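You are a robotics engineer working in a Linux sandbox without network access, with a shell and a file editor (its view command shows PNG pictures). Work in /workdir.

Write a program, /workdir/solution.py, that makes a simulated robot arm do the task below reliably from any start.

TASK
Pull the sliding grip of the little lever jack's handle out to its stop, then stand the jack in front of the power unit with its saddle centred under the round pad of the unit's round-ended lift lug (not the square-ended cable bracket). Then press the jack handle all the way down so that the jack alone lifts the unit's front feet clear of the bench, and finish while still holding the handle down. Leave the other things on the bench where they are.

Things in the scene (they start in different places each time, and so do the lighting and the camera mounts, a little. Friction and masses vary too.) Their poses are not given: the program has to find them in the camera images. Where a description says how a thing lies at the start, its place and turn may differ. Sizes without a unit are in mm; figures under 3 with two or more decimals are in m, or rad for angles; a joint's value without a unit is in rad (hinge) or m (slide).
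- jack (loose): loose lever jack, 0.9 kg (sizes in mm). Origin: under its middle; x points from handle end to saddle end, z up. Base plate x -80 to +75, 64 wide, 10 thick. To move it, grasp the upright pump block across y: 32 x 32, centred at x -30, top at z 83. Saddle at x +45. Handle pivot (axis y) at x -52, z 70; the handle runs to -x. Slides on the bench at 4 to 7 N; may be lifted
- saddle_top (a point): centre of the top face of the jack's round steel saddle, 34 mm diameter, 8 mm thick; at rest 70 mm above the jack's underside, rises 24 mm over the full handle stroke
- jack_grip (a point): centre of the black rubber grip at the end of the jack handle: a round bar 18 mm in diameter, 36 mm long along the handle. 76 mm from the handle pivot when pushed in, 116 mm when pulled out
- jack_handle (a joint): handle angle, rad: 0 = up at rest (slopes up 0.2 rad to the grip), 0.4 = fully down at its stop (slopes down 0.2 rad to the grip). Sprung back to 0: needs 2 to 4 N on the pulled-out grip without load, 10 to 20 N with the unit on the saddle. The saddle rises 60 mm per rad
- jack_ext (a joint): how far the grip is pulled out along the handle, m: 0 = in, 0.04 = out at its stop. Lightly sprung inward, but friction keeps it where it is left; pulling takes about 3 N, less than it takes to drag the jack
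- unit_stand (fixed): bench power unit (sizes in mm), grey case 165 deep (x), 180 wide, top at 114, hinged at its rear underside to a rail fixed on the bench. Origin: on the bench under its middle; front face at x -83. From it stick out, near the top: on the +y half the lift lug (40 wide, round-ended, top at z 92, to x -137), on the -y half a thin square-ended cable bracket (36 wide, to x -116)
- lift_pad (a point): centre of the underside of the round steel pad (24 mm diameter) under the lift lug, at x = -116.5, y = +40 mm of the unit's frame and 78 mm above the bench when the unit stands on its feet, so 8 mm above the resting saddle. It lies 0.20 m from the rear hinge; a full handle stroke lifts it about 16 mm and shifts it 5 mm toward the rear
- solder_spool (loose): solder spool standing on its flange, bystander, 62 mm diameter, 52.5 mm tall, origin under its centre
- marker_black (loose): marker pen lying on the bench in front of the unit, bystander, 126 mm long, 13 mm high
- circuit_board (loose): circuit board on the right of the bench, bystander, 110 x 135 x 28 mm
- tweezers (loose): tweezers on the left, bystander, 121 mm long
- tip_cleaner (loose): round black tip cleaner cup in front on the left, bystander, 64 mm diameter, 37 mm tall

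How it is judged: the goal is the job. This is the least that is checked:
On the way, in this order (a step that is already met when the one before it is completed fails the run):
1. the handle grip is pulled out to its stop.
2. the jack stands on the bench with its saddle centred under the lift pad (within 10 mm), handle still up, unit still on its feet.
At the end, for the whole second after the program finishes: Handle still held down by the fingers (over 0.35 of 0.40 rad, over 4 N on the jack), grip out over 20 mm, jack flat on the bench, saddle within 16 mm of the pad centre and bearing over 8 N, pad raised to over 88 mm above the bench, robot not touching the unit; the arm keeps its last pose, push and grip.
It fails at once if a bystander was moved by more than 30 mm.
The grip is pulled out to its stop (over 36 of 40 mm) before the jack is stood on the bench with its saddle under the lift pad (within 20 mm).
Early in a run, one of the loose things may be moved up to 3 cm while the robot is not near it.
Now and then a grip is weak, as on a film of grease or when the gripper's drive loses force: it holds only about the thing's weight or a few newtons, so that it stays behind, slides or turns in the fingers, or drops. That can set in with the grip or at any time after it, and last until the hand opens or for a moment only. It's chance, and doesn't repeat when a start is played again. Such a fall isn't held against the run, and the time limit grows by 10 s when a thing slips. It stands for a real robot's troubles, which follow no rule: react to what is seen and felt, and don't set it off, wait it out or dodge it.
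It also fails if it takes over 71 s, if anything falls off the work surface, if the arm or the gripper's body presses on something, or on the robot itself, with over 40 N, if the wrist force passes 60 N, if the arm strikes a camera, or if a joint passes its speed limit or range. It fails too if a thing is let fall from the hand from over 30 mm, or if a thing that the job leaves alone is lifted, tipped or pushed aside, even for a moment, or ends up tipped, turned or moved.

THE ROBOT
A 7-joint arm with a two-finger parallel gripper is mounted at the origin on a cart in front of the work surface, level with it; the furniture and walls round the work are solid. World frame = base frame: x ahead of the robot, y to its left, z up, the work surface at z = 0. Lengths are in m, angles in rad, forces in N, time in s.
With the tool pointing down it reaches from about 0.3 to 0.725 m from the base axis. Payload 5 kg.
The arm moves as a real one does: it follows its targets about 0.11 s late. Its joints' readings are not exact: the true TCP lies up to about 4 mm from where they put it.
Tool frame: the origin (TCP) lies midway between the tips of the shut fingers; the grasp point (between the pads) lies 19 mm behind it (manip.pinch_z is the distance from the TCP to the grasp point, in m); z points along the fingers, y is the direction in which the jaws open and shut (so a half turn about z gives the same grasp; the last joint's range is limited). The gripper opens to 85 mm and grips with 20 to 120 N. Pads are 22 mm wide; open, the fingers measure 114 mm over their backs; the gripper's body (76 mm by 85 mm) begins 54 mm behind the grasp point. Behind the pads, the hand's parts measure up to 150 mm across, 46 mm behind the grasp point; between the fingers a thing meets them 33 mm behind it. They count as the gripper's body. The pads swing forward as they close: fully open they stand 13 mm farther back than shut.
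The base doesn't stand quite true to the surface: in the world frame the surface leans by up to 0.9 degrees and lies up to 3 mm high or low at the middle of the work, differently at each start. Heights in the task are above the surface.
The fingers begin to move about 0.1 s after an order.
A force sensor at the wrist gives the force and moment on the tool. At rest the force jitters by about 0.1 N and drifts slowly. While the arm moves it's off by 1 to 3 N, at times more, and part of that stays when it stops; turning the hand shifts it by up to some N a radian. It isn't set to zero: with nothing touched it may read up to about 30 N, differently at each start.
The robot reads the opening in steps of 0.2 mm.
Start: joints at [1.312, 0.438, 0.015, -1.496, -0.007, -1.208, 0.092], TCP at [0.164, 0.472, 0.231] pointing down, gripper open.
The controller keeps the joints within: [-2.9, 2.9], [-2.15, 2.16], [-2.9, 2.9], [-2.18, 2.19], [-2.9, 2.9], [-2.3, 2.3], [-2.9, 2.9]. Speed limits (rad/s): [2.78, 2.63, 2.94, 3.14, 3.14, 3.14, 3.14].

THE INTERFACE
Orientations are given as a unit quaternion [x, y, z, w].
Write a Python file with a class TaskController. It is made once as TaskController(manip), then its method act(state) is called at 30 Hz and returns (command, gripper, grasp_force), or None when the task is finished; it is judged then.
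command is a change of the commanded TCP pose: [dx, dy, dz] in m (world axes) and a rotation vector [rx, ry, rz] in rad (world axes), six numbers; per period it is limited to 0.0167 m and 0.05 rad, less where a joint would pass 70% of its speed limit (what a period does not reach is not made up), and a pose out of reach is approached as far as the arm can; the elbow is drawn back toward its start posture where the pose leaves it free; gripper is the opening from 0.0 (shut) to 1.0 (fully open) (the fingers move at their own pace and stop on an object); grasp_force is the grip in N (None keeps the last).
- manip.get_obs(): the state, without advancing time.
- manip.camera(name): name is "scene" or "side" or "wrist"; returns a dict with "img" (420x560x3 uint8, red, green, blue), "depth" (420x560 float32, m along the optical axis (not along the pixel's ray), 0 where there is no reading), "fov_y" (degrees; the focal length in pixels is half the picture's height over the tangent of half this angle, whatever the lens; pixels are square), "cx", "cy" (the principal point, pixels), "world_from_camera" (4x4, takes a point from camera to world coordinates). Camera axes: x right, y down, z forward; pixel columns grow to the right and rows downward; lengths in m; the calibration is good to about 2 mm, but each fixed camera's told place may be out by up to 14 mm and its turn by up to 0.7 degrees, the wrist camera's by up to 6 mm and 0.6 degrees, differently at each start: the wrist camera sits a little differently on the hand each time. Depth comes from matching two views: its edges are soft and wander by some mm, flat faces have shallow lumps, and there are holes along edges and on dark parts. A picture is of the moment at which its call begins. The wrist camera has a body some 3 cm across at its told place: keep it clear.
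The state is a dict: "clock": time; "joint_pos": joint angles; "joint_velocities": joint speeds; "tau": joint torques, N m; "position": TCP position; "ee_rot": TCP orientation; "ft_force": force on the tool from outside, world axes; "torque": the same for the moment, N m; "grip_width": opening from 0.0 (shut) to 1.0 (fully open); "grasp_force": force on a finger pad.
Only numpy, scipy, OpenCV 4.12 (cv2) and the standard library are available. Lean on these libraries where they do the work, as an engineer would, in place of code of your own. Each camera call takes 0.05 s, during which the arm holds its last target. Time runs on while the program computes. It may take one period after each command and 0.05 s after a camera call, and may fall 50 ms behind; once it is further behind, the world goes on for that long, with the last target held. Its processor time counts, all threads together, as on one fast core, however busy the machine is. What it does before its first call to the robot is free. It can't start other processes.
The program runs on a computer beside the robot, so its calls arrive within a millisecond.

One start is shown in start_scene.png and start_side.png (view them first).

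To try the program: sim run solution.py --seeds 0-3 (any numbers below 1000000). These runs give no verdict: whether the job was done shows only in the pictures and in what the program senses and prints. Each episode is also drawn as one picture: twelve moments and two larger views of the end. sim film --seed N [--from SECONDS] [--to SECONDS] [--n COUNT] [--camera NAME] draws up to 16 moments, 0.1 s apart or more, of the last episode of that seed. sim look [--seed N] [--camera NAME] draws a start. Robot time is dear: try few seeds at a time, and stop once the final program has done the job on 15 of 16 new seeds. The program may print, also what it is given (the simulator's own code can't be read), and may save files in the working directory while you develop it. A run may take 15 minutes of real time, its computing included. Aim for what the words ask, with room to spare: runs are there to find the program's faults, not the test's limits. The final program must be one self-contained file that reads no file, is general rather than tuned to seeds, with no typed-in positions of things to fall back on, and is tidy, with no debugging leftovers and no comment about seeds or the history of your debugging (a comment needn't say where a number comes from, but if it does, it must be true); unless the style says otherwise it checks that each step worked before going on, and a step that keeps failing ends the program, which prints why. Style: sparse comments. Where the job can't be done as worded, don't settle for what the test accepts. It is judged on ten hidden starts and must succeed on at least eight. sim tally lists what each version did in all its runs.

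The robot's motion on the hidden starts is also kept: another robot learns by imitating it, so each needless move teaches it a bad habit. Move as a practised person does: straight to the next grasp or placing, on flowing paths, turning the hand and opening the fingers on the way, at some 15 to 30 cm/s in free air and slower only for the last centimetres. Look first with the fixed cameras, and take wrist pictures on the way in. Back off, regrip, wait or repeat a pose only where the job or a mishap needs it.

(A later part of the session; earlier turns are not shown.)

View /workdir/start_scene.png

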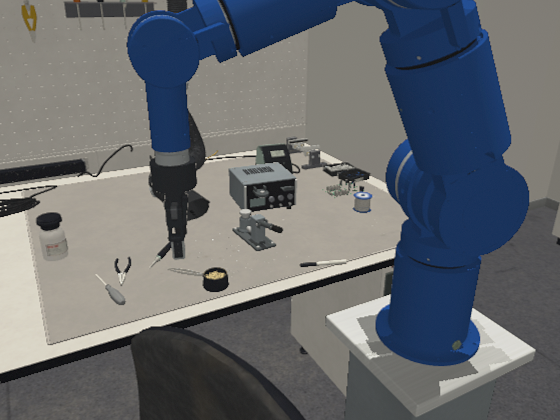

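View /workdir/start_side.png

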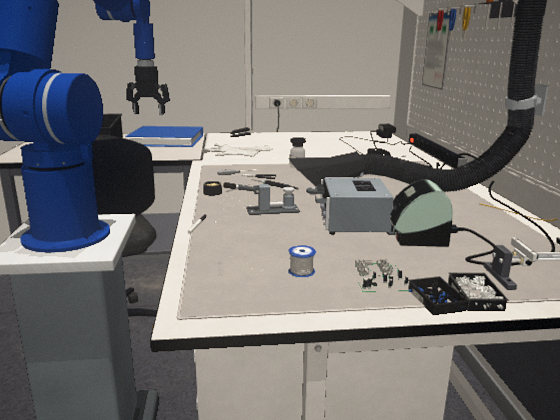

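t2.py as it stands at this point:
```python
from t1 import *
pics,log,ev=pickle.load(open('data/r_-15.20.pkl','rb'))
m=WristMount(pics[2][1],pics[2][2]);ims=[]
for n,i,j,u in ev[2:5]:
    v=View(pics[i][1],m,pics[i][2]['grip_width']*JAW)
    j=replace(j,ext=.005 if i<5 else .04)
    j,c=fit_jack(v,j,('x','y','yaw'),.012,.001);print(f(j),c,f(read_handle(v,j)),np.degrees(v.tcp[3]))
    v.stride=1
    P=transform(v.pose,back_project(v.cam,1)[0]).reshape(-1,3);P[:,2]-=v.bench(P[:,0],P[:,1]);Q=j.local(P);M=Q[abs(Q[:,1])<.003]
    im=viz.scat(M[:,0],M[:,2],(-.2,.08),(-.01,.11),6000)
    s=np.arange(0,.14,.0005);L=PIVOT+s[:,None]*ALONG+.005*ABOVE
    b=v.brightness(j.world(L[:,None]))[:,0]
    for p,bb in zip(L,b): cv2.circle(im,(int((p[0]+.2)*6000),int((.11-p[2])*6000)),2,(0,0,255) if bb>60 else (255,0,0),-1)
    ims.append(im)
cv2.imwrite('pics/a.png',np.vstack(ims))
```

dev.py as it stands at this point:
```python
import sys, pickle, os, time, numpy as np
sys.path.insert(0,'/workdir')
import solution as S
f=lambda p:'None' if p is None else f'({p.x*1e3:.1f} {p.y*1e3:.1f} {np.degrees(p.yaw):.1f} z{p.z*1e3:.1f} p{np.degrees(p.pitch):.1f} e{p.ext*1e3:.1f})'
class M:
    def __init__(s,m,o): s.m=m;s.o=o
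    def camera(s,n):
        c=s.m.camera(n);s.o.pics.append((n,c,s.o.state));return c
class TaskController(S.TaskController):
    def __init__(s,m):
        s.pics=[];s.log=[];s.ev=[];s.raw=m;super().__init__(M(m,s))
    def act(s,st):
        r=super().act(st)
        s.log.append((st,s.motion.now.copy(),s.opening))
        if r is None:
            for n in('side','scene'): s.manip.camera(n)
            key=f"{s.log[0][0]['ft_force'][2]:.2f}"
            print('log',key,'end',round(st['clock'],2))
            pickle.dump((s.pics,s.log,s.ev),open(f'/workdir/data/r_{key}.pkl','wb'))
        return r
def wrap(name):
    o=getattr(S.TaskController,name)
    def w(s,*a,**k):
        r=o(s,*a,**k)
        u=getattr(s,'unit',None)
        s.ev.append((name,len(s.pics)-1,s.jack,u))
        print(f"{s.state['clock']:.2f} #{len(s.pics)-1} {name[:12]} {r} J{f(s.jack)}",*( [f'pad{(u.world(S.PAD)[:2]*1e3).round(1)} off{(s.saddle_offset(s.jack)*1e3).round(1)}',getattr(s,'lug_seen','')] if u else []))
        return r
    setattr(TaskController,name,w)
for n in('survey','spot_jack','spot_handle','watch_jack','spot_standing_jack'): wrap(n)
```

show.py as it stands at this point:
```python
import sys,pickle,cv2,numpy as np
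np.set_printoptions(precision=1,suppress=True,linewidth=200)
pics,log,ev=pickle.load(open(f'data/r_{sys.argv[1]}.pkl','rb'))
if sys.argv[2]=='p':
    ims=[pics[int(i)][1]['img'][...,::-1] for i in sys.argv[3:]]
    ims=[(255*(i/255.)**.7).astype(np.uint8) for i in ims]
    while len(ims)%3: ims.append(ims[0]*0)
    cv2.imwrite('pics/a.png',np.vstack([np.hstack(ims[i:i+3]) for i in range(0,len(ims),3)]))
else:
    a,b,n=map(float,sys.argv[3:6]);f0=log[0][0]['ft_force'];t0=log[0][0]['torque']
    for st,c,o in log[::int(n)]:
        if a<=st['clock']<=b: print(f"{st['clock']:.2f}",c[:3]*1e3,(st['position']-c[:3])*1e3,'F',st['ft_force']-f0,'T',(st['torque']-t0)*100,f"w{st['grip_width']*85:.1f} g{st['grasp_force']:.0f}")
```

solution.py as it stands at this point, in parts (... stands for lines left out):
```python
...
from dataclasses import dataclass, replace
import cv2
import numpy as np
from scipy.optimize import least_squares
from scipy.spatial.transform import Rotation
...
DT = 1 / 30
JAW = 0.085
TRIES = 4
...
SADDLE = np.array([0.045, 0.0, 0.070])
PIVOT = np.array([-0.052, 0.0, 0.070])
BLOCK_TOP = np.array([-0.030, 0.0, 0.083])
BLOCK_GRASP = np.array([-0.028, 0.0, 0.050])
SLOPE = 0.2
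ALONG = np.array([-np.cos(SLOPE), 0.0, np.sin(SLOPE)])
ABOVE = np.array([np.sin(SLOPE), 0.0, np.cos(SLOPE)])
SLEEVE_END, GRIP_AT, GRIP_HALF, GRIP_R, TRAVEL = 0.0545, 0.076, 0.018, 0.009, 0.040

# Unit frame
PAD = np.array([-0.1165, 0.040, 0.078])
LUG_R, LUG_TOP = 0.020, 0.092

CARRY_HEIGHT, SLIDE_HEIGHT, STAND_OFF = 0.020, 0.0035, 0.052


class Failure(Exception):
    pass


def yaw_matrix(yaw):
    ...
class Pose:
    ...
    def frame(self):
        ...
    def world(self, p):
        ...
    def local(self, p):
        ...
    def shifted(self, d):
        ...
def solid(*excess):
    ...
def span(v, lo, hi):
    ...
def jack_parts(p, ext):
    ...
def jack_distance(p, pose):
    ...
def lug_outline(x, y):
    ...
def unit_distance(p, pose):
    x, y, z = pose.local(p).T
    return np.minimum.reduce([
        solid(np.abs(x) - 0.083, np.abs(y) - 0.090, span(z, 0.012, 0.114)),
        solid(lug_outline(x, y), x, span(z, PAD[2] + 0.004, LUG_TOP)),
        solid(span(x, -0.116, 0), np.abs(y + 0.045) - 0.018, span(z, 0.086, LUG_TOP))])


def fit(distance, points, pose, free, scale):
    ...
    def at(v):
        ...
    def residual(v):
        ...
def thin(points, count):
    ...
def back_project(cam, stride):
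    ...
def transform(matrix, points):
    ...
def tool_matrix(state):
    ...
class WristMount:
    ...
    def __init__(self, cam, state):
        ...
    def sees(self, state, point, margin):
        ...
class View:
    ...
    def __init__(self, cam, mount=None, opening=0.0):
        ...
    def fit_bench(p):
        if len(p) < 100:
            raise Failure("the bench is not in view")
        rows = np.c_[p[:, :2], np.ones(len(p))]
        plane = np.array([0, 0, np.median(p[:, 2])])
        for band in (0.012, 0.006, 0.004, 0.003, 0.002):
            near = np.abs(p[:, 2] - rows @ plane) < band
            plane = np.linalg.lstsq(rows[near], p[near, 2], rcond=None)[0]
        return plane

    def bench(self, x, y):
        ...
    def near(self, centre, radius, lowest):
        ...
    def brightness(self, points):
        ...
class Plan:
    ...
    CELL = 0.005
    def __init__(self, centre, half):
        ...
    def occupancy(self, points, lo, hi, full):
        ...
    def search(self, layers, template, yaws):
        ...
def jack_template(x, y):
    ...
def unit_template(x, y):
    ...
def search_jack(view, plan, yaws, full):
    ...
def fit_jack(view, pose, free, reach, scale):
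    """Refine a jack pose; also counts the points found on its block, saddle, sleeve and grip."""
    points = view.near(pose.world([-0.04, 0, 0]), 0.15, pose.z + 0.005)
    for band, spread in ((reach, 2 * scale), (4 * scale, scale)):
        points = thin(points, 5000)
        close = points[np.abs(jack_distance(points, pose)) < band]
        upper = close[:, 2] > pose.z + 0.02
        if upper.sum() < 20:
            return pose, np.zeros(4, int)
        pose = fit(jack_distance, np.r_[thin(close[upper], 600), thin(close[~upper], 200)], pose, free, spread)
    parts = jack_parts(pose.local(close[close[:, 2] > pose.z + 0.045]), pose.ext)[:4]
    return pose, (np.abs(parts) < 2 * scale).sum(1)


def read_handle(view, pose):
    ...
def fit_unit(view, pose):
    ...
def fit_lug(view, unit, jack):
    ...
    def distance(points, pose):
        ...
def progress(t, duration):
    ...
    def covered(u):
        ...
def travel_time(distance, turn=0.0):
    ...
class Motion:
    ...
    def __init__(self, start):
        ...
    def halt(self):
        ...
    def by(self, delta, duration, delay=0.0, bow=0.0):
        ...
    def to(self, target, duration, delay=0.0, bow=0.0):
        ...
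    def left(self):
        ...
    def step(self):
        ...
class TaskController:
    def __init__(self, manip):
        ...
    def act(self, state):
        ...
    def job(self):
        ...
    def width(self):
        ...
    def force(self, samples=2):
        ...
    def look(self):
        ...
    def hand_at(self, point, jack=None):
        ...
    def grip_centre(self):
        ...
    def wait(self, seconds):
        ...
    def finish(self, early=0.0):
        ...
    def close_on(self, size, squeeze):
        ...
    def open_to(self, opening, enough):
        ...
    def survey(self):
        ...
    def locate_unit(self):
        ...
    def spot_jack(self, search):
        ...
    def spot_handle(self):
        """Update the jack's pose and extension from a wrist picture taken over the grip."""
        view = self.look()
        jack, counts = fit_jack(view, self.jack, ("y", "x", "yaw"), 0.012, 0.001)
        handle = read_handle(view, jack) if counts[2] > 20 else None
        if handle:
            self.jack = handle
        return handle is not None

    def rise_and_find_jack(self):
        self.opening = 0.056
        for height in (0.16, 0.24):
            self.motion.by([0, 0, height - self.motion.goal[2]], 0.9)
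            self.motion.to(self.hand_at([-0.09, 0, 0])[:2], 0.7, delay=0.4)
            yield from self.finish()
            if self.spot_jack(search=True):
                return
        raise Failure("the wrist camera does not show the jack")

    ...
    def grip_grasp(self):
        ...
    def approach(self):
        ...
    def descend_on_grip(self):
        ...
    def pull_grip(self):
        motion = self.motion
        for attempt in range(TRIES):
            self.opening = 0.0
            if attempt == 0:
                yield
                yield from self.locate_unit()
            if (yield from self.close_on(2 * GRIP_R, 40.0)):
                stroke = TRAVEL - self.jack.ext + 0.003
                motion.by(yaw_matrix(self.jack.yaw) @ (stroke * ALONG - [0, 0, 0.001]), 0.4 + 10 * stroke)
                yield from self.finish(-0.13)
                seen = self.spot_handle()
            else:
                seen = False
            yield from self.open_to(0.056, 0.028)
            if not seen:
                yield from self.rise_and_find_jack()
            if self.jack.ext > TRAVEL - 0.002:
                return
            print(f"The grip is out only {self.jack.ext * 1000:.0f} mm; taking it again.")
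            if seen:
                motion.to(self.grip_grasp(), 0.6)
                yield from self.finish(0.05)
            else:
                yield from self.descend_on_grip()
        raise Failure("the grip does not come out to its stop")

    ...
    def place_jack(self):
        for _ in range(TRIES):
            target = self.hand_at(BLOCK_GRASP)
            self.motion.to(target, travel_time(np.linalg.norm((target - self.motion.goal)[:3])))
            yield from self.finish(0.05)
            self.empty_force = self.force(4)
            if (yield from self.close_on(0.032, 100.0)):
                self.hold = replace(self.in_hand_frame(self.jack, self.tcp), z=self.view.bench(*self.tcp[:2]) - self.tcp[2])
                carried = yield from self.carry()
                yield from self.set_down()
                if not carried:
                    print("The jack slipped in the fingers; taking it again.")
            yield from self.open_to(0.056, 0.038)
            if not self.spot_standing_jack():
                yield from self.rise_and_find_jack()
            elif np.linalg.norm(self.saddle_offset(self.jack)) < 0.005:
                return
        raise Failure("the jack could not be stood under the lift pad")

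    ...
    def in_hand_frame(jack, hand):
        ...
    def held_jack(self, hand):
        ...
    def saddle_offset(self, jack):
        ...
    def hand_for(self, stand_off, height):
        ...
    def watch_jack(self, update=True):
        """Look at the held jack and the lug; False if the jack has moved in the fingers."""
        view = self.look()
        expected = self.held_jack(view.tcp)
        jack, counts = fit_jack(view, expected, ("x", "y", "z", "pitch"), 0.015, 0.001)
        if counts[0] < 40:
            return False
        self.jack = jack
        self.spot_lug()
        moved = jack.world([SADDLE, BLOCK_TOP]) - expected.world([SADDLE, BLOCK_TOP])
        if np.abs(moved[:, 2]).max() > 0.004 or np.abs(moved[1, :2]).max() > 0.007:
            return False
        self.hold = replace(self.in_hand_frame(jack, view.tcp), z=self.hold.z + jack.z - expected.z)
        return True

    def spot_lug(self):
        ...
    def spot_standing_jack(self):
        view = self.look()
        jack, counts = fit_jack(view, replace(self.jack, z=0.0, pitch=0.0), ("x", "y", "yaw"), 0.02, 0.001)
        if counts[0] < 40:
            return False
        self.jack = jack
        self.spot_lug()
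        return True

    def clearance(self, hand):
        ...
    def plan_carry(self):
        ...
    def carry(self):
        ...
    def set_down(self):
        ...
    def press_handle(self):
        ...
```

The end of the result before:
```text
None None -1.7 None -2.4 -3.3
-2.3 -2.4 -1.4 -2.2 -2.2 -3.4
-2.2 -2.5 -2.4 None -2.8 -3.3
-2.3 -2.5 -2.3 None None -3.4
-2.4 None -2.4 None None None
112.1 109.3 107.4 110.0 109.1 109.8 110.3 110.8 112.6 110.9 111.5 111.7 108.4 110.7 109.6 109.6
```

```bash
cd /workdir; python3 - <<'E'
s=open('solution.py').read()
def R(a,b):
    global s
    assert s.count(a)==1,a
    s=s.replace(a,b)
R("TRIES = 4\n","TRIES = 4\nMAT = 0.0023  # the bench's visible top lies this far above the level that heights are given from\n")
R("        return plane\n","        return plane - [0, 0, MAT]\n")
R("pose.z + 0.005)","pose.z + 0.007)")
R("span(z, 0.086, LUG_TOP)","span(z, 0.086, 0.091)")
R('''        view = self.look()
        jack, counts = fit_jack(view, self.jack, ("y", "x", "yaw"), 0.012, 0.001)
        handle = read_handle(view, jack) if counts[2] > 20 else None
''','''        handle = read_handle(self.look(), self.jack)
''')
R('''    def rise_and_find_jack(self):''','''    def square_jack(self):
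        """Fingers shut on the jack centre it and turn it to the hand's heading."""
        self.jack = Pose(*self.tcp[[0, 1, 3]], ext=self.jack.ext)

    def rise_and_find_jack(self):''') if 0 else None
R('''    def rise_and_find_jack(self):''','''    def square_to_hand(self):
        """Fingers shut on the jack have centred it and turned it to the hand's heading."""
        hand = Pose(*self.tcp[[0, 1, 3]], ext=self.jack.ext)
        self.jack = hand.shifted(yaw_matrix(hand.yaw)[:, 0] * hand.local(self.jack.world([0, 0, 0]))[0])

    def rise_and_find_jack(self):''')
R("                seen = self.spot_handle()\n","                self.square_to_hand()\n                seen = self.spot_handle()\n")
R('''            if (yield from self.close_on(0.032, 100.0)):
''','''            if (yield from self.close_on(0.032, 100.0)):
                self.square_to_hand()
''')
R('''("x", "y", "yaw"), 0.02, 0.001)
        if counts[0] < 40:''','''("x", "y"), 0.02, 0.001)
        if counts[0] < 40:''')
R('''< 0.005:
                return
''','''< 0.005:
                self.square_to_hand()
                return
''')
R("0.020, 0.0035, 0.052","0.020, 0.003, 0.052")
open('solution.py','w').write(s)
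E
python3 t2.py
```

```text
(609.7 -148.6 -3.1 z0.0 p0.0 e5.0) [497 115 323 192] (608.7 -148.5 -3.1 z0.0 p0.0 e4.5) -3.621198738590187
(605.0 -147.4 -2.2 z0.0 p0.0 e40.0) [ 626    0 1002  390] (604.0 -147.4 -2.2 z0.0 p0.0 e38.5) -2.9272564309892513
(599.4 -146.8 0.7 z0.0 p0.0 e40.0) [691   0 948 428] (597.9 -146.8 0.7 z0.0 p0.0 e38.5) 1.7937623628405177
```

```bash
cd /workdir; sed -i 's/TRAVEL = 0.0545,/TRAVEL = 0.0557,/' solution.py; sim run dev.py --seeds 2;  python3 show.py -15.20 l 5.3 20 2
```

```text
seed 2: ran (16.26 s, 0.28 s of it while the program computed)
  peaks (forces smoothed over 0.04 s; joint_speed as a share of its limit): {'wrist_N': 47.76, 'joint_speed': 0.31}
  printed:
    0.00 #2 survey None J(597.6 -149.0 -3.5 z0.0 p0.0 e0.0)
    2.66 #3 spot_jack True J(611.1 -148.0 -3.0 z0.0 p0.0 e5.2)
    3.48 #4 spot_jack True J(609.7 -148.6 -3.2 z0.0 p0.0 e5.7)
    5.33 #7 spot_handle True J(606.5 -149.3 -3.1 z0.0 p0.0 e39.7) pad[614.7  30.4] off[  58.9 -176.2] 
    7.24 #8 watch_jack True J(605.5 -148.1 -3.1 z16.0 p0.2 e39.7) pad[614.7  30.4] off[  58.  -175.2] False
    7.92 #9 watch_jack True J(499.2 -103.2 -4.4 z21.0 p0.6 e39.7) pad[614.7  30.4] off[ -52.4 -144.7] False
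    8.24 #10 watch_jack True J(510.0 -9.7 -6.0 z21.2 p0.3 e39.7) pad[621.4  32.7] off[-59.9 -55. ] True
    8.99 #11 watch_jack True J(525.9 45.4 -7.0 z2.6 p0.5 e39.7) pad[622.4  35.5] off[-51.4  -2.1] True
    9.44 #12 watch_jack True J(556.0 43.9 -7.1 z3.7 p0.1 e39.7) pad[623.1  34.9] off[-22.6   0.7] True
    10.53 #13 spot_standin True J(578.9 40.7 -7.1 z0.0 p0.0 e39.7) pad[623.5  34.8] off[-0.   0.3] True
    11.41 #14 spot_handle True J(578.1 40.7 -7.0 z0.0 p0.0 e40.2) pad[623.5  34.8] off[-0.8  0.3] True
    log -15.20 end 14.86
seed 2 drawn, picture: /workdir/pics/film_11_2.png
1 run
5.41 [ 440.4 -139.3   74.3] [-0.2 -0.6  0.1] F [4.1 0.7 0.7] T [  26.1 -106.5   27.2] w16.5 g40
5.47 [ 440.4 -139.3   74.3] [-0.2 -0.4 -0.2] F [4.4 0.2 0.7] T [  21.7 -111.3   23.1] w16.5 g39
5.54 [ 440.4 -139.3   74.3] [-0.7 -0.5 -0.2] F [-1.1 -0.3  0.2] T [ 12.7 -23.7   5.3] w24.7 g0
5.61 [ 440.7 -139.3   74.3] [-1.5 -0.4 -0. ] F [-0.7 -0.4  0.1] T [ 12.4 -25.    5.2] w34.6 g0
5.67 [ 443.2 -139.5   73.8] [-3.8 -0.   0.8] F [-0.7 -0.4  0.1] T [ 12.9 -24.5   5.3] w44.6 g0
5.74 [ 449.4 -139.9   72.5] [-9.5  0.6  2.1] F [-0.4 -0.4  0.4] T [ 12.2 -26.4   5.6] w54.4 g0
5.81 [ 460.2 -140.5   70.3] [-19.    1.4   4.3] F [-2.1 -0.  -0.6] T [ 14.8 -14.4   5.3] w56.0 g0
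5.88 [ 475.4 -141.5   67.2] [-26.    1.3   8.5] F [-1.  -1.2  0.4] T [ 12.2 -21.1   5.6] w56.0 g0
5.94 [ 494.1 -142.6   63.4] [-32.    1.3  12.6] F [-2.  -0.7  0.4] T [ 13.5 -18.4   5.8] w56.0 g0
6.01 [ 514.4 -143.8   59.2] [-36.3   1.4  15. ] F [-1.6 -0.5  0.2] T [ 12.5 -20.2   5. ] w56.0 g0
6.08 [ 534.1 -145.1   55.2] [-37.4   1.5  15.3] F [-1.9 -0.3  1.2] T [ 13.2 -22.3   4.4] w56.0 g0
6.14 [ 551.3 -146.1   51.7] [-34.5   1.5  14. ] F [-1.1 -0.3 -0.1] T [ 13.3 -25.3   5.1] w56.0 g0
6.21 [ 564.5 -146.9   49. ] [-27.9   1.4  11.6] F [-0.4 -0.2 -0.3] T [ 13.  -28.5   5.2] w56.0 g0
6.28 [ 573.  -147.4   47.2] [-19.    1.2   8.5] F [ 0.2 -1.5 -0.3] T [ 12.7 -31.    4.1] w56.0 g0
6.34 [ 577.2 -147.7   46.4] [-9.9  1.   5.4] F [ 0.3  0.3 -0.4] T [ 12.4 -32.6   4.7] w56.0 g0
6.41 [ 578.4 -147.8   46.1] [-2.5  0.7  2.7] F [ 0.1 -0.6 -0.5] T [ 12.1 -31.8   5.4] w56.0 g0
6.47 [ 578.5 -147.8   46.1] [1.3 0.6 1.3] F [ 0.2 -0.2 -0.1] T [ 13.5 -30.6   5.2] w56.0 g0
6.54 [ 578.5 -147.8   46.1] [1.3 0.4 1.1] F [-0.3 -0.4  0.3] T [ 13.5 -26.9   5.2] w56.0 g0
6.61 [ 578.5 -147.8   46.1] [ 0.6 -0.1  1.1] F [-0.7 -0.6 -0.2] T [ 12.8 -25.3   5.3] w47.7 g0
6.67 [ 578.5 -147.8   46.1] [ 0.3 -0.4  1. ] F [-0.8 -0.3 -0.2] T [ 12.7 -25.2   4.4] w37.9 g0
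6.74 [ 578.5 -147.8   46.1] [0.4 0.5 1. ] F [-3.7  1.8 19.4] T [-8.  35.4 29.3] w30.5 g97
6.81 [ 578.5 -147.8   46.4] [0.4 0.5 0.6] F [-6.6  7.3 37.9] T [74.  86.  16.7] w30.5 g99
6.88 [ 578.5 -147.8   48.3] [ 0.4  0.6 -1.3] F [-8.5 11.  51. ] T [131.9 111.9  16.5] w30.5 g101
6.94 [ 578.5 -147.8   52.3] [ 0.4  0.5 -5.2] F [-6.2  4.6 19.5] T [48.6 67.3 15.6] w30.5 g97
7.01 [ 578.5 -147.8   57.5] [ 0.5  0.4 -9.9] F [ 1.  -0.4 -9.1] T [ 10.2 -38.2   6.1] w30.5 g99
7.08 [ 577.8 -147.7   62.2] [ -0.5   0.7 -12.8] F [ -0.5  -0.1 -10.3] T [16.1 -8.7  5.7] w30.5 g99
7.14 [ 574.8 -147.3   65.2] [  1.3   0.6 -11.6] F [-0.4 -0.1 -9.7] T [15.6  0.   6.3] w30.5 g99
7.21 [ 567.9 -146.5   66.1] [ 8.9 -0.4 -6.4] F [-1.   0.  -9.3] T [17.2  1.3  5.9] w30.5 g99
7.33 [ 557.  -145.1   66.1] [15.3 -1.   1.5] F [-0.7 -0.6 -8.1] T [  9.9 -14.7   5.1] w30.5 g99
7.39 [ 542.4 -143.3   66.1] [23.7 -1.7  1.9] F [ 0.3 -0.3 -8.2] T [ 13.5 -25.4   5.6] w30.5 g99
7.46 [ 525.6 -141.2   66.1] [32.4 -2.3  0.4] F [ 2.9 -0.6 -9. ] T [ 12.5 -57.7   5.1] w30.5 g99
7.53 [ 508.6 -138.8   66.1] [34.7 -2.9 -1.4] F [ 1.9  0.2 -9.1] T [ 17.3 -34.8   6.6] w30.5 g99
7.59 [ 493.7 -134.7   66.1] [31.4 -5.6 -1.8] F [-0.  -0.7 -8.9] T [ 11.7 -11.4   6.2] w30.5 g99
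7.66 [ 482.5 -127.    66.2] [ 24.5 -11.5  -0.9] F [-0.8 -1.1 -9.1] T [5.5 3.4 6.4] w30.5 g99
7.72 [ 476.1 -114.7   66.2] [ 15.5 -20.5   0.4] F [-2.3 -2.2 -9.8] T [-5.6 11.3  4.1] w30.5 g99
7.79 [474.3 -97.7  66.3] [  6.  -31.    1.5] F [-2.9 -1.9 -8.9] T [-10.7  15.3   6.2] w30.5 g99
7.86 [475.8 -76.4  66.5] [ -2.1 -41.2   2.1] F [-3.5 -3.  -8.8] T [-16.8  16.4   4.4] w30.5 g99
7.92 [478.8 -52.3  66.6] [ -7.  -49.2   2.3] F [-2.7 -2.7 -8.5] T [-15.   10.2   4.9] w30.5 g99
8.04 [481.9 -27.5  66.8] [ -6.3 -39.8   2.1] F [-0.8  1.4 -9.3] T [ 32.2 -12.7   9.8] w30.5 g99
8.11 [484.8  -4.2  66.9] [ -7.1 -46.2   1.9] F [ 0.4 -2.  -8. ] T [-8.4 -9.8  4.6] w30.5 g99
8.18 [487.2  15.5  67. ] [ -7.9 -45.8   2. ] F [-1.5 -2.  -9.3] T [-3.4  0.2  3.7] w30.5 g99
8.24 [489.1  30.3  67.1] [ -6.7 -38.    2.9] F [-1.3  0.3 -9.4] T [19.4 -1.6  4.4] w30.5 g99
8.36 [490.5  39.8  66.6] [ -1.2 -15.4   5.2] F [ 0.3  2.4 -8.7] T [ 54.9 -32.2  10.1] w30.5 g100
8.43 [491.8  44.6  64.9] [ -1.9 -11.4   6.9] F [-0.3 -0.1 -8.8] T [24.9 -6.2  6.5] w30.5 g99
8.49 [493.2  46.3  61.8] [-2.4 -6.6  9.4] F [-0.4 -0.  -8.8] T [28.1 -6.4  7.2] w30.5 g99
8.56 [494.7  46.7  58.2] [-2.5 -2.8 11.4] F [-0.2  0.8 -8.6] T [ 33.8 -17.5   7.3] w30.5 g99
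8.62 [496.   47.   54.9] [-3.2 -1.8 11.3] F [-0.   0.4 -8.6] T [ 29.1 -21.6   6.6] w30.5 g99
8.69 [496.9  47.2  52.8] [-4.7 -2.3  8.6] F [-2.  -0.4 -9.3] T [18.  13.5  5.8] w30.5 g100
8.76 [497.6  47.3  52. ] [-4.5 -2.3  4.6] F [-0.1 -1.1 -9.9] T [  2.8 -18.3   5.4] w30.5 g100
8.82 [498.7  47.2  51.9] [-4.9 -1.1  1. ] F [-0.5 -0.6 -9.8] T [ 15.4 -13.7   5.7] w30.5 g100
8.89 [500.6  46.9  51.9] [-5.9  0.4 -0.6] F [-1.  -0.  -9.6] T [17.8 -8.6  5.7] w30.5 g100
8.96 [503.5  46.6  51.9] [-6.6  1.4 -0.5] F [-1.6  0.  -9.6] T [19.9 -4.5  6.4] w30.5 g100
9.07 [507.3  46.2  52. ] [-3.2  1.7  1.3] F [-0.1 -0.4 -8.7] T [ 14.8 -26.2   5.3] w30.5 g100
9.14 [512.2  45.9  52. ] [-4.5  1.5  1.6] F [ 0.7 -0.4 -9.3] T [ 21.  -29.1   6.4] w30.5 g100
9.21 [517.7  46.   52.1] [-8.   0.5  1.5] F [-1.4 -0.5 -9.5] T [13.4  0.7  5.7] w30.5 g100
9.28 [523.7  46.2  52.2] [-10.2  -0.1   1.2] F [-1.3 -0.7 -9.5] T [11.1  1.   5.7] w30.5 g100
9.34 [529.6  46.1  52.3] [-10.4   0.1   1. ] F [-0.6 -0.1 -8.7] T [14.4 -9.2  6.3] w30.5 g100
9.41 [535.   45.7  52.3] [-9.7  0.9  0.6] F [-0.6  0.2 -8.8] T [ 16.6 -14.9   5.5] w30.5 g100
9.53 [539.8  45.1  52.3] [-5.   1.5 -0.1] F [ 0.4 -0.7 -9.3] T [ 16.2 -31.5   6.4] w30.5 g100
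9.59 [543.7  44.6  52.3] [-6.4  1.6 -0.5] F [-0.5 -0.2 -9.5] T [ 20.5 -18.8   5.9] w30.5 g100
9.66 [546.8  44.1  52.3] [-7.5  1.1 -0.2] F [-1.3 -0.6 -9.1] T [12.4  3.9  5.7] w30.5 g100
9.72 [548.9  43.6  52.2] [-5.6  0.8  0.5] F [-0.5 -0.8 -9.2] T [ 12.3 -12.7   5.2] w30.5 g100
9.79 [550.1  43.3  52.1] [-2.6  0.9  0.9] F [-0.  -0.5 -8.8] T [ 14.6 -24.7   5.7] w30.5 g100
9.86 [550.6  43.2  52.1] [-0.6  0.8  0.8] F [ 0.2 -0.2 -9.2] T [ 15.8 -24.6   5.7] w30.5 g100
9.93 [550.6  43.2  52. ] [0.  0.5 0.4] F [-0.5 -0.4 -9.4] T [ 15.7 -19.    6.9] w30.5 g100
9.99 [550.6  43.2  51.4] [-0.1  0.2  0.8] F [-1.  -0.3 -9.5] T [12.6 -7.6  5.8] w30.5 g100
10.06 [550.6  43.2  50.2] [-0.   0.1  2. ] F [-0.7 -0.5 -9.1] T [ 14.4 -11.1   5.8] w30.5 g100
10.12 [550.6  43.2  48.7] [0.1 0.2 3.4] F [-0.7 -0.4 -9.1] T [ 15.5 -13.1   5.3] w30.5 g100
10.19 [550.6  43.2  47.6] [0.1 0.3 4.2] F [-0.7 -0.5 -8.9] T [ 15.3 -15.9   6.5] w30.5 g100
10.26 [550.6  43.2  47.2] [-0.2  0.4  3.7] F [-0.6 -0.6 -9. ] T [ 16.2 -13.6   6.2] w30.5 g100
10.32 [550.6  43.2  47.2] [-0.   0.5  2.6] F [-2.5 -0.4 -6.2] T [ 4.5  7.3 -0.4] w30.5 g100
10.39 [550.6  43.2  47.2] [0.3 0.7 2. ] F [-14.6   7.3  31.6] T [ 68.4 202.3  -4.6] w30.5 g105
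10.46 [550.6  43.2  47.2] [0.3 0.7 1.9] F [-19.2   6.6  35.2] T [ 47.  285.6  -6.8] w30.5 g106
10.53 [550.6  43.2  47.2] [1.6 0.6 1.7] F [-0.9 -0.3 -0.5] T [ 12.5 -26.3   5.1] w38.8 g0
10.64 [550.5  43.2  48.5] [1.6 0.3 0. ] F [-0.5 -0.3  0.1] T [ 12.4 -27.9   6.4] w55.3 g0
10.71 [549.   43.4  52.8] [ 2.3 -0.  -4.7] F [-0.3 -0.1 -0. ] T [ 13.  -26.3   6.2] w56.0 g0
10.78 [544.6  44.   60.9] [  5.9  -0.7 -13.3] F [-0.2 -0.3 -0.1] T [ 11.7 -29.3   6.3] w56.0 g0
10.84 [536.3  45.1  72.4] [ 12.8  -1.8 -23.8] F [ 0.  -0.6 -1.3] T [ 13.4 -32.6   5.8] w56.0 g0
10.91 [523.8  46.7  85.7] [ 20.3  -4.  -31.3] F [ 0.1 -1.2 -0.8] T [  9.6 -31.2   6.5] w56.0 g0
10.97 [507.8  48.8  98.3] [ 28.7  -4.9 -33.4] F [ 0.6 -0.4 -0.3] T [ 10.1 -34.1   5.9] w56.0 g0
11.04 [489.3  51.2 108.3] [ 36.1  -4.1 -30.1] F [ 0.4 -0.1  0.1] T [ 14.4 -32.4   6.1] w56.0 g0
11.11 [470.2  53.6 114.5] [ 40.5  -4.2 -22.3] F [-0.8  0.1  0.9] T [ 14.5 -34.2   5.6] w56.0 g0
11.18 [452.2  56.  117.1] [ 39.6  -4.8 -12.9] F [-0.1 -0.   0.8] T [ 13.2 -31.9   5.9] w56.0 g0
11.24 [436.9  57.9 117.5] [34.2 -5.  -5.1] F [-1.3 -0.9  1.3] T [ 11.4 -23.    6.6] w56.0 g0
11.31 [425.5  59.4 117.5] [27.9 -4.1 -0.9] F [-1.3 -0.6  0.8] T [ 13.8 -24.6   6. ] w52.4 g0
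11.38 [418.2  60.4 117.5] [19.3 -2.8  0.4] F [-1.4 -1.2  0. ] T [ 13.6 -21.1   6.6] w42.8 g0
11.49 [414.5  60.8 117.5] [ 4.5 -0.4  0.1] F [-2.1 -0.5 -0.5] T [ 13.7 -16.5   5.9] w25.4 g0
11.56 [413.1  61.  117.7] [ 3.2  0.5 -0.1] F [-0.8 -0.2 -0. ] T [ 14.3 -24.4   5.9] w15.4 g0
11.62 [412.6  61.1 118. ] [ 3.   0.7 -0.6] F [ 0.  -0.1 -0.3] T [ 14.5 -28.2   6.4] w5.4 g0
11.69 [412.3  61.1 118.1] [ 1.8  0.1 -1.1] F [-0.6 -0.5 -0.2] T [ 12.6 -27.6   6.3] w0.0 g0
11.76 [412.3  61.1 118. ] [ 0.6 -0.4 -0.9] F [-0.4 -0.2  0. ] T [ 12.  -25.7   5.7] w0.0 g0
11.82 [412.3  61.1 117.4] [ 0.2 -0.5 -0. ] F [-0.5 -0.6  0.2] T [ 12.1 -26.1   5.9] w0.0 g0
11.89 [412.3  61.1 116.3] [ 0.4 -0.3  1.5] F [-0.4 -0.5  0.1] T [ 12.5 -26.9   5.9] w0.0 g0
11.96 [412.3  61.1 114.4] [0.7 0.1 3.3] F [-0.5 -0.3  0.3] T [ 12.5 -26.7   6.9] w0.0 g0
12.03 [412.3  61.1 111.7] [1.1 0.4 5.6] F [-0.4 -0.4  0.1] T [ 13.5 -26.6   5.4] w0.0 g0
12.09 [412.1  61.1 108.3] [1.8 0.7 8.5] F [-0.5 -0.4  0.1] T [ 12.2 -25.9   6.3] w0.0 g0
12.16 [411.7  61.2 104.2] [ 2.8  0.9 11.2] F [-0.4 -0.1  0.4] T [ 13.1 -26.9   5.7] w0.0 g0
12.22 [411.2  61.3  99.8] [ 3.3  0.8 12.5] F [ 0.1 -0.8  0.4] T [ 13.3 -26.7   5.4] w0.0 g0
12.29 [410.5  61.3  95.2] [ 3.1  0.5 12.3] F [-0.3 -0.6  0.3] T [ 12.8 -27.5   6.2] w0.0 g0
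12.36 [409.9  61.4  90.6] [ 2.3  0.2 11.1] F [-0.5  0.1  2. ] T [ 13.4 -30.9   5.9] w-0.0 g1
12.43 [409.5  61.5  86.1] [ 1.4 -0.1 10.1] F [-0.9  1.4  2.4] T [ 39.2 -19.7   4.4] w-0.0 g1
12.49 [409.4  61.5  81.5] [ 0.5 -0.2  9.5] F [-1.2  0.8  2.3] T [ 48.2 -10.7   4.3] w-0.0 g1
12.56 [409.4  61.5  77. ] [ 0.  -0.4  9.3] F [-1.5  0.8  2.7] T [37.9 -7.2  5.1] w0.0 g1
12.62 [409.4  61.5  73. ] [ 0.1 -0.6  9. ] F [-1.7  1.  16.4] T [49.  -4.9  5.1] w0.0 g8
12.69 [409.4  61.5  69.6] [ 0.6 -0.5  8.5] F [-1.7  1.2 18.3] T [50.8 -1.4  6.6] w0.0 g9
12.76 [409.4  61.5  66.9] [ 0.7 -0.6  7.4] F [-2.1  1.8 19.1] T [57.7  1.3  7.2] w-0.0 g9
12.82 [409.4  61.5  65. ] [ 0.6 -0.7  5.8] F [-2.   2.8 19.4] T [69.9 -7.9  7.1] w-0.0 g9
12.89 [409.4  61.5  63.8] [ 0.5 -0.8  4.1] F [-1.9  3.5 19.3] T [ 78.1 -16.7   6.7] w-0.0 g9
12.96 [409.4  61.5  63.3] [ 0.5 -0.8  2.7] F [-1.2  3.  19.3] T [ 81.4 -20.2   8.1] w-0.0 g10
13.03 [409.4  61.5  63.1] [ 0.5 -0.7  1.6] F [-1.6  3.1 19.6] T [ 79.8 -19.6   7.3] w-0.0 g10
13.09 [409.4  61.5  62.9] [ 0.5 -0.7  1.2] F [-1.9  3.  19.4] T [ 75.7 -14.8   7.6] w-0.0 g10
13.16 [409.4  61.5  62.7] [ 0.5 -0.6  1.3] F [-2.5  2.6 19.5] T [70.3 -5.1  8.1] w-0.0 g10
13.22 [409.4  61.5  62.3] [ 0.6 -0.5  1.6] F [-2.8  2.3 19.8] T [64.2  4.5  7.3] w-0.0 g10
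13.29 [409.4  61.5  61.8] [ 0.6 -0.5  2. ] F [-3.   2.1 19.4] T [58.6  8.1  7.8] w-0.0 g9
13.36 [409.4  61.5  61.1] [ 0.6 -0.4  2.2] F [-3.   1.7 19.5] T [54.1  8.4  6.9] w-0.0 g10
13.43 [409.4  61.5  60.4] [ 0.6 -0.4  2.4] F [-2.9  1.4 18.8] T [49.9  4.8  7.1] w-0.0 g9
13.49 [409.4  61.5  59.6] [ 0.6 -0.3  2.6] F [-2.8  1.4 19.1] T [47.2  3.3  7.2] w-0.0 g9
13.56 [409.4  61.5  58.9] [ 0.7 -0.3  2.6] F [-2.6  1.2 19. ] T [44.1 -1.4  7.2] w-0.0 g9
13.62 [409.4  61.5  58.1] [ 0.7 -0.3  2.6] F [-2.3  1.  19. ] T [41.8 -6.6  6.5] w-0.0 g9
13.69 [409.4  61.5  57.3] [ 0.8 -0.3  2.6] F [-2.   1.  19.1] T [38.9 -9.7  6.9] w-0.0 g9
13.76 [409.4  61.5  56.5] [ 0.8 -0.2  2.6] F [-1.9  0.7 19.2] T [ 36.9 -12.8   6.7] w-0.0 g10
13.82 [409.4  61.5  55.8] [ 0.9 -0.2  2.6] F [-1.7  0.4 19.3] T [ 33.2 -15.9   7.6] w-0.0 g10
13.89 [409.4  61.5  55. ] [ 0.9 -0.2  2.6] F [-1.6  0.5 19.4] T [ 30.1 -21.5   6.5] w-0.0 g10
13.96 [409.4  61.5  54.2] [ 1.  -0.2  2.6] F [-1.2  0.7 19.4] T [ 27.2 -25.7   6.5] w-0.0 g9
14.03 [409.4  61.5  53.4] [ 1.  -0.1  2.6] F [-1.3  0.3 19.1] T [ 24.5 -27.9   6.6] w-0.0 g9
14.09 [409.4  61.5  52.6] [ 1.  -0.1  2.6] F [-1.2  0.1 19.4] T [ 23.6 -24.4   6.5] w-0.0 g9
14.16 [409.4  61.5  51.9] [ 0.9 -0.1  2.6] F [-1.3  0.3 20.2] T [ 24.7 -21.2   6.6] w-0.0 g10
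14.22 [409.4  61.5  51.1] [ 0.9 -0.1  2.5] F [-1.9  0.3 20.7] T [ 26.  -15.4   6.3] w-0.0 g10
14.29 [409.4  61.5  50.5] [ 0.9 -0.1  2.3] F [-2.   0.4 20.9] T [ 26.  -11.7   6.2] w-0.0 g10
14.36 [409.4  61.5  50.2] [ 0.7 -0.1  1.9] F [-3.6  0.6 28.1] T [33.2 12.2  6.3] w-0.0 g14
14.43 [409.4  61.5  50.2] [ 0.6 -0.1  1.4] F [-4.6  0.8 33.3] T [34.7 32.4  6.3] w-0.0 g17
14.49 [409.4  61.5  50.2] [ 0.6 -0.   1.1] F [-5.   0.8 35. ] T [34.1 39.3  6.5] w-0.0 g17
14.56 [409.4  61.5  50.2] [ 0.5 -0.   1. ] F [-5.1  0.6 35.2] T [31.5 41.8  6.3] w-0.0 g18
14.62 [409.4  61.5  50.2] [0.5 0.  1. ] F [-5.3  0.4 35.5] T [26.6 42.8  6.5] w-0.0 g18
14.69 [409.4  61.5  50.2] [0.5 0.1 1. ] F [-5.2  0.3 35.4] T [23.1 43.2  6.4] w-0.0 g18
14.76 [409.4  61.5  50.2] [0.5 0.1 1. ] F [-5.3 -0.  35.4] T [19.4 44.1  6.7] w-0.0 g18
14.82 [409.4  61.5  50.2] [0.5 0.2 1. ] F [-5.4 -0.2 35.5] T [16.  43.8  5.6] w-0.0 g18
```

View /workdir/pics/film_11_2.png

```bash
cd /workdir; python3 show.py -15.20 p 8 9 10 11 12 13 14 15 16
```

View /workdir/pics/a.png

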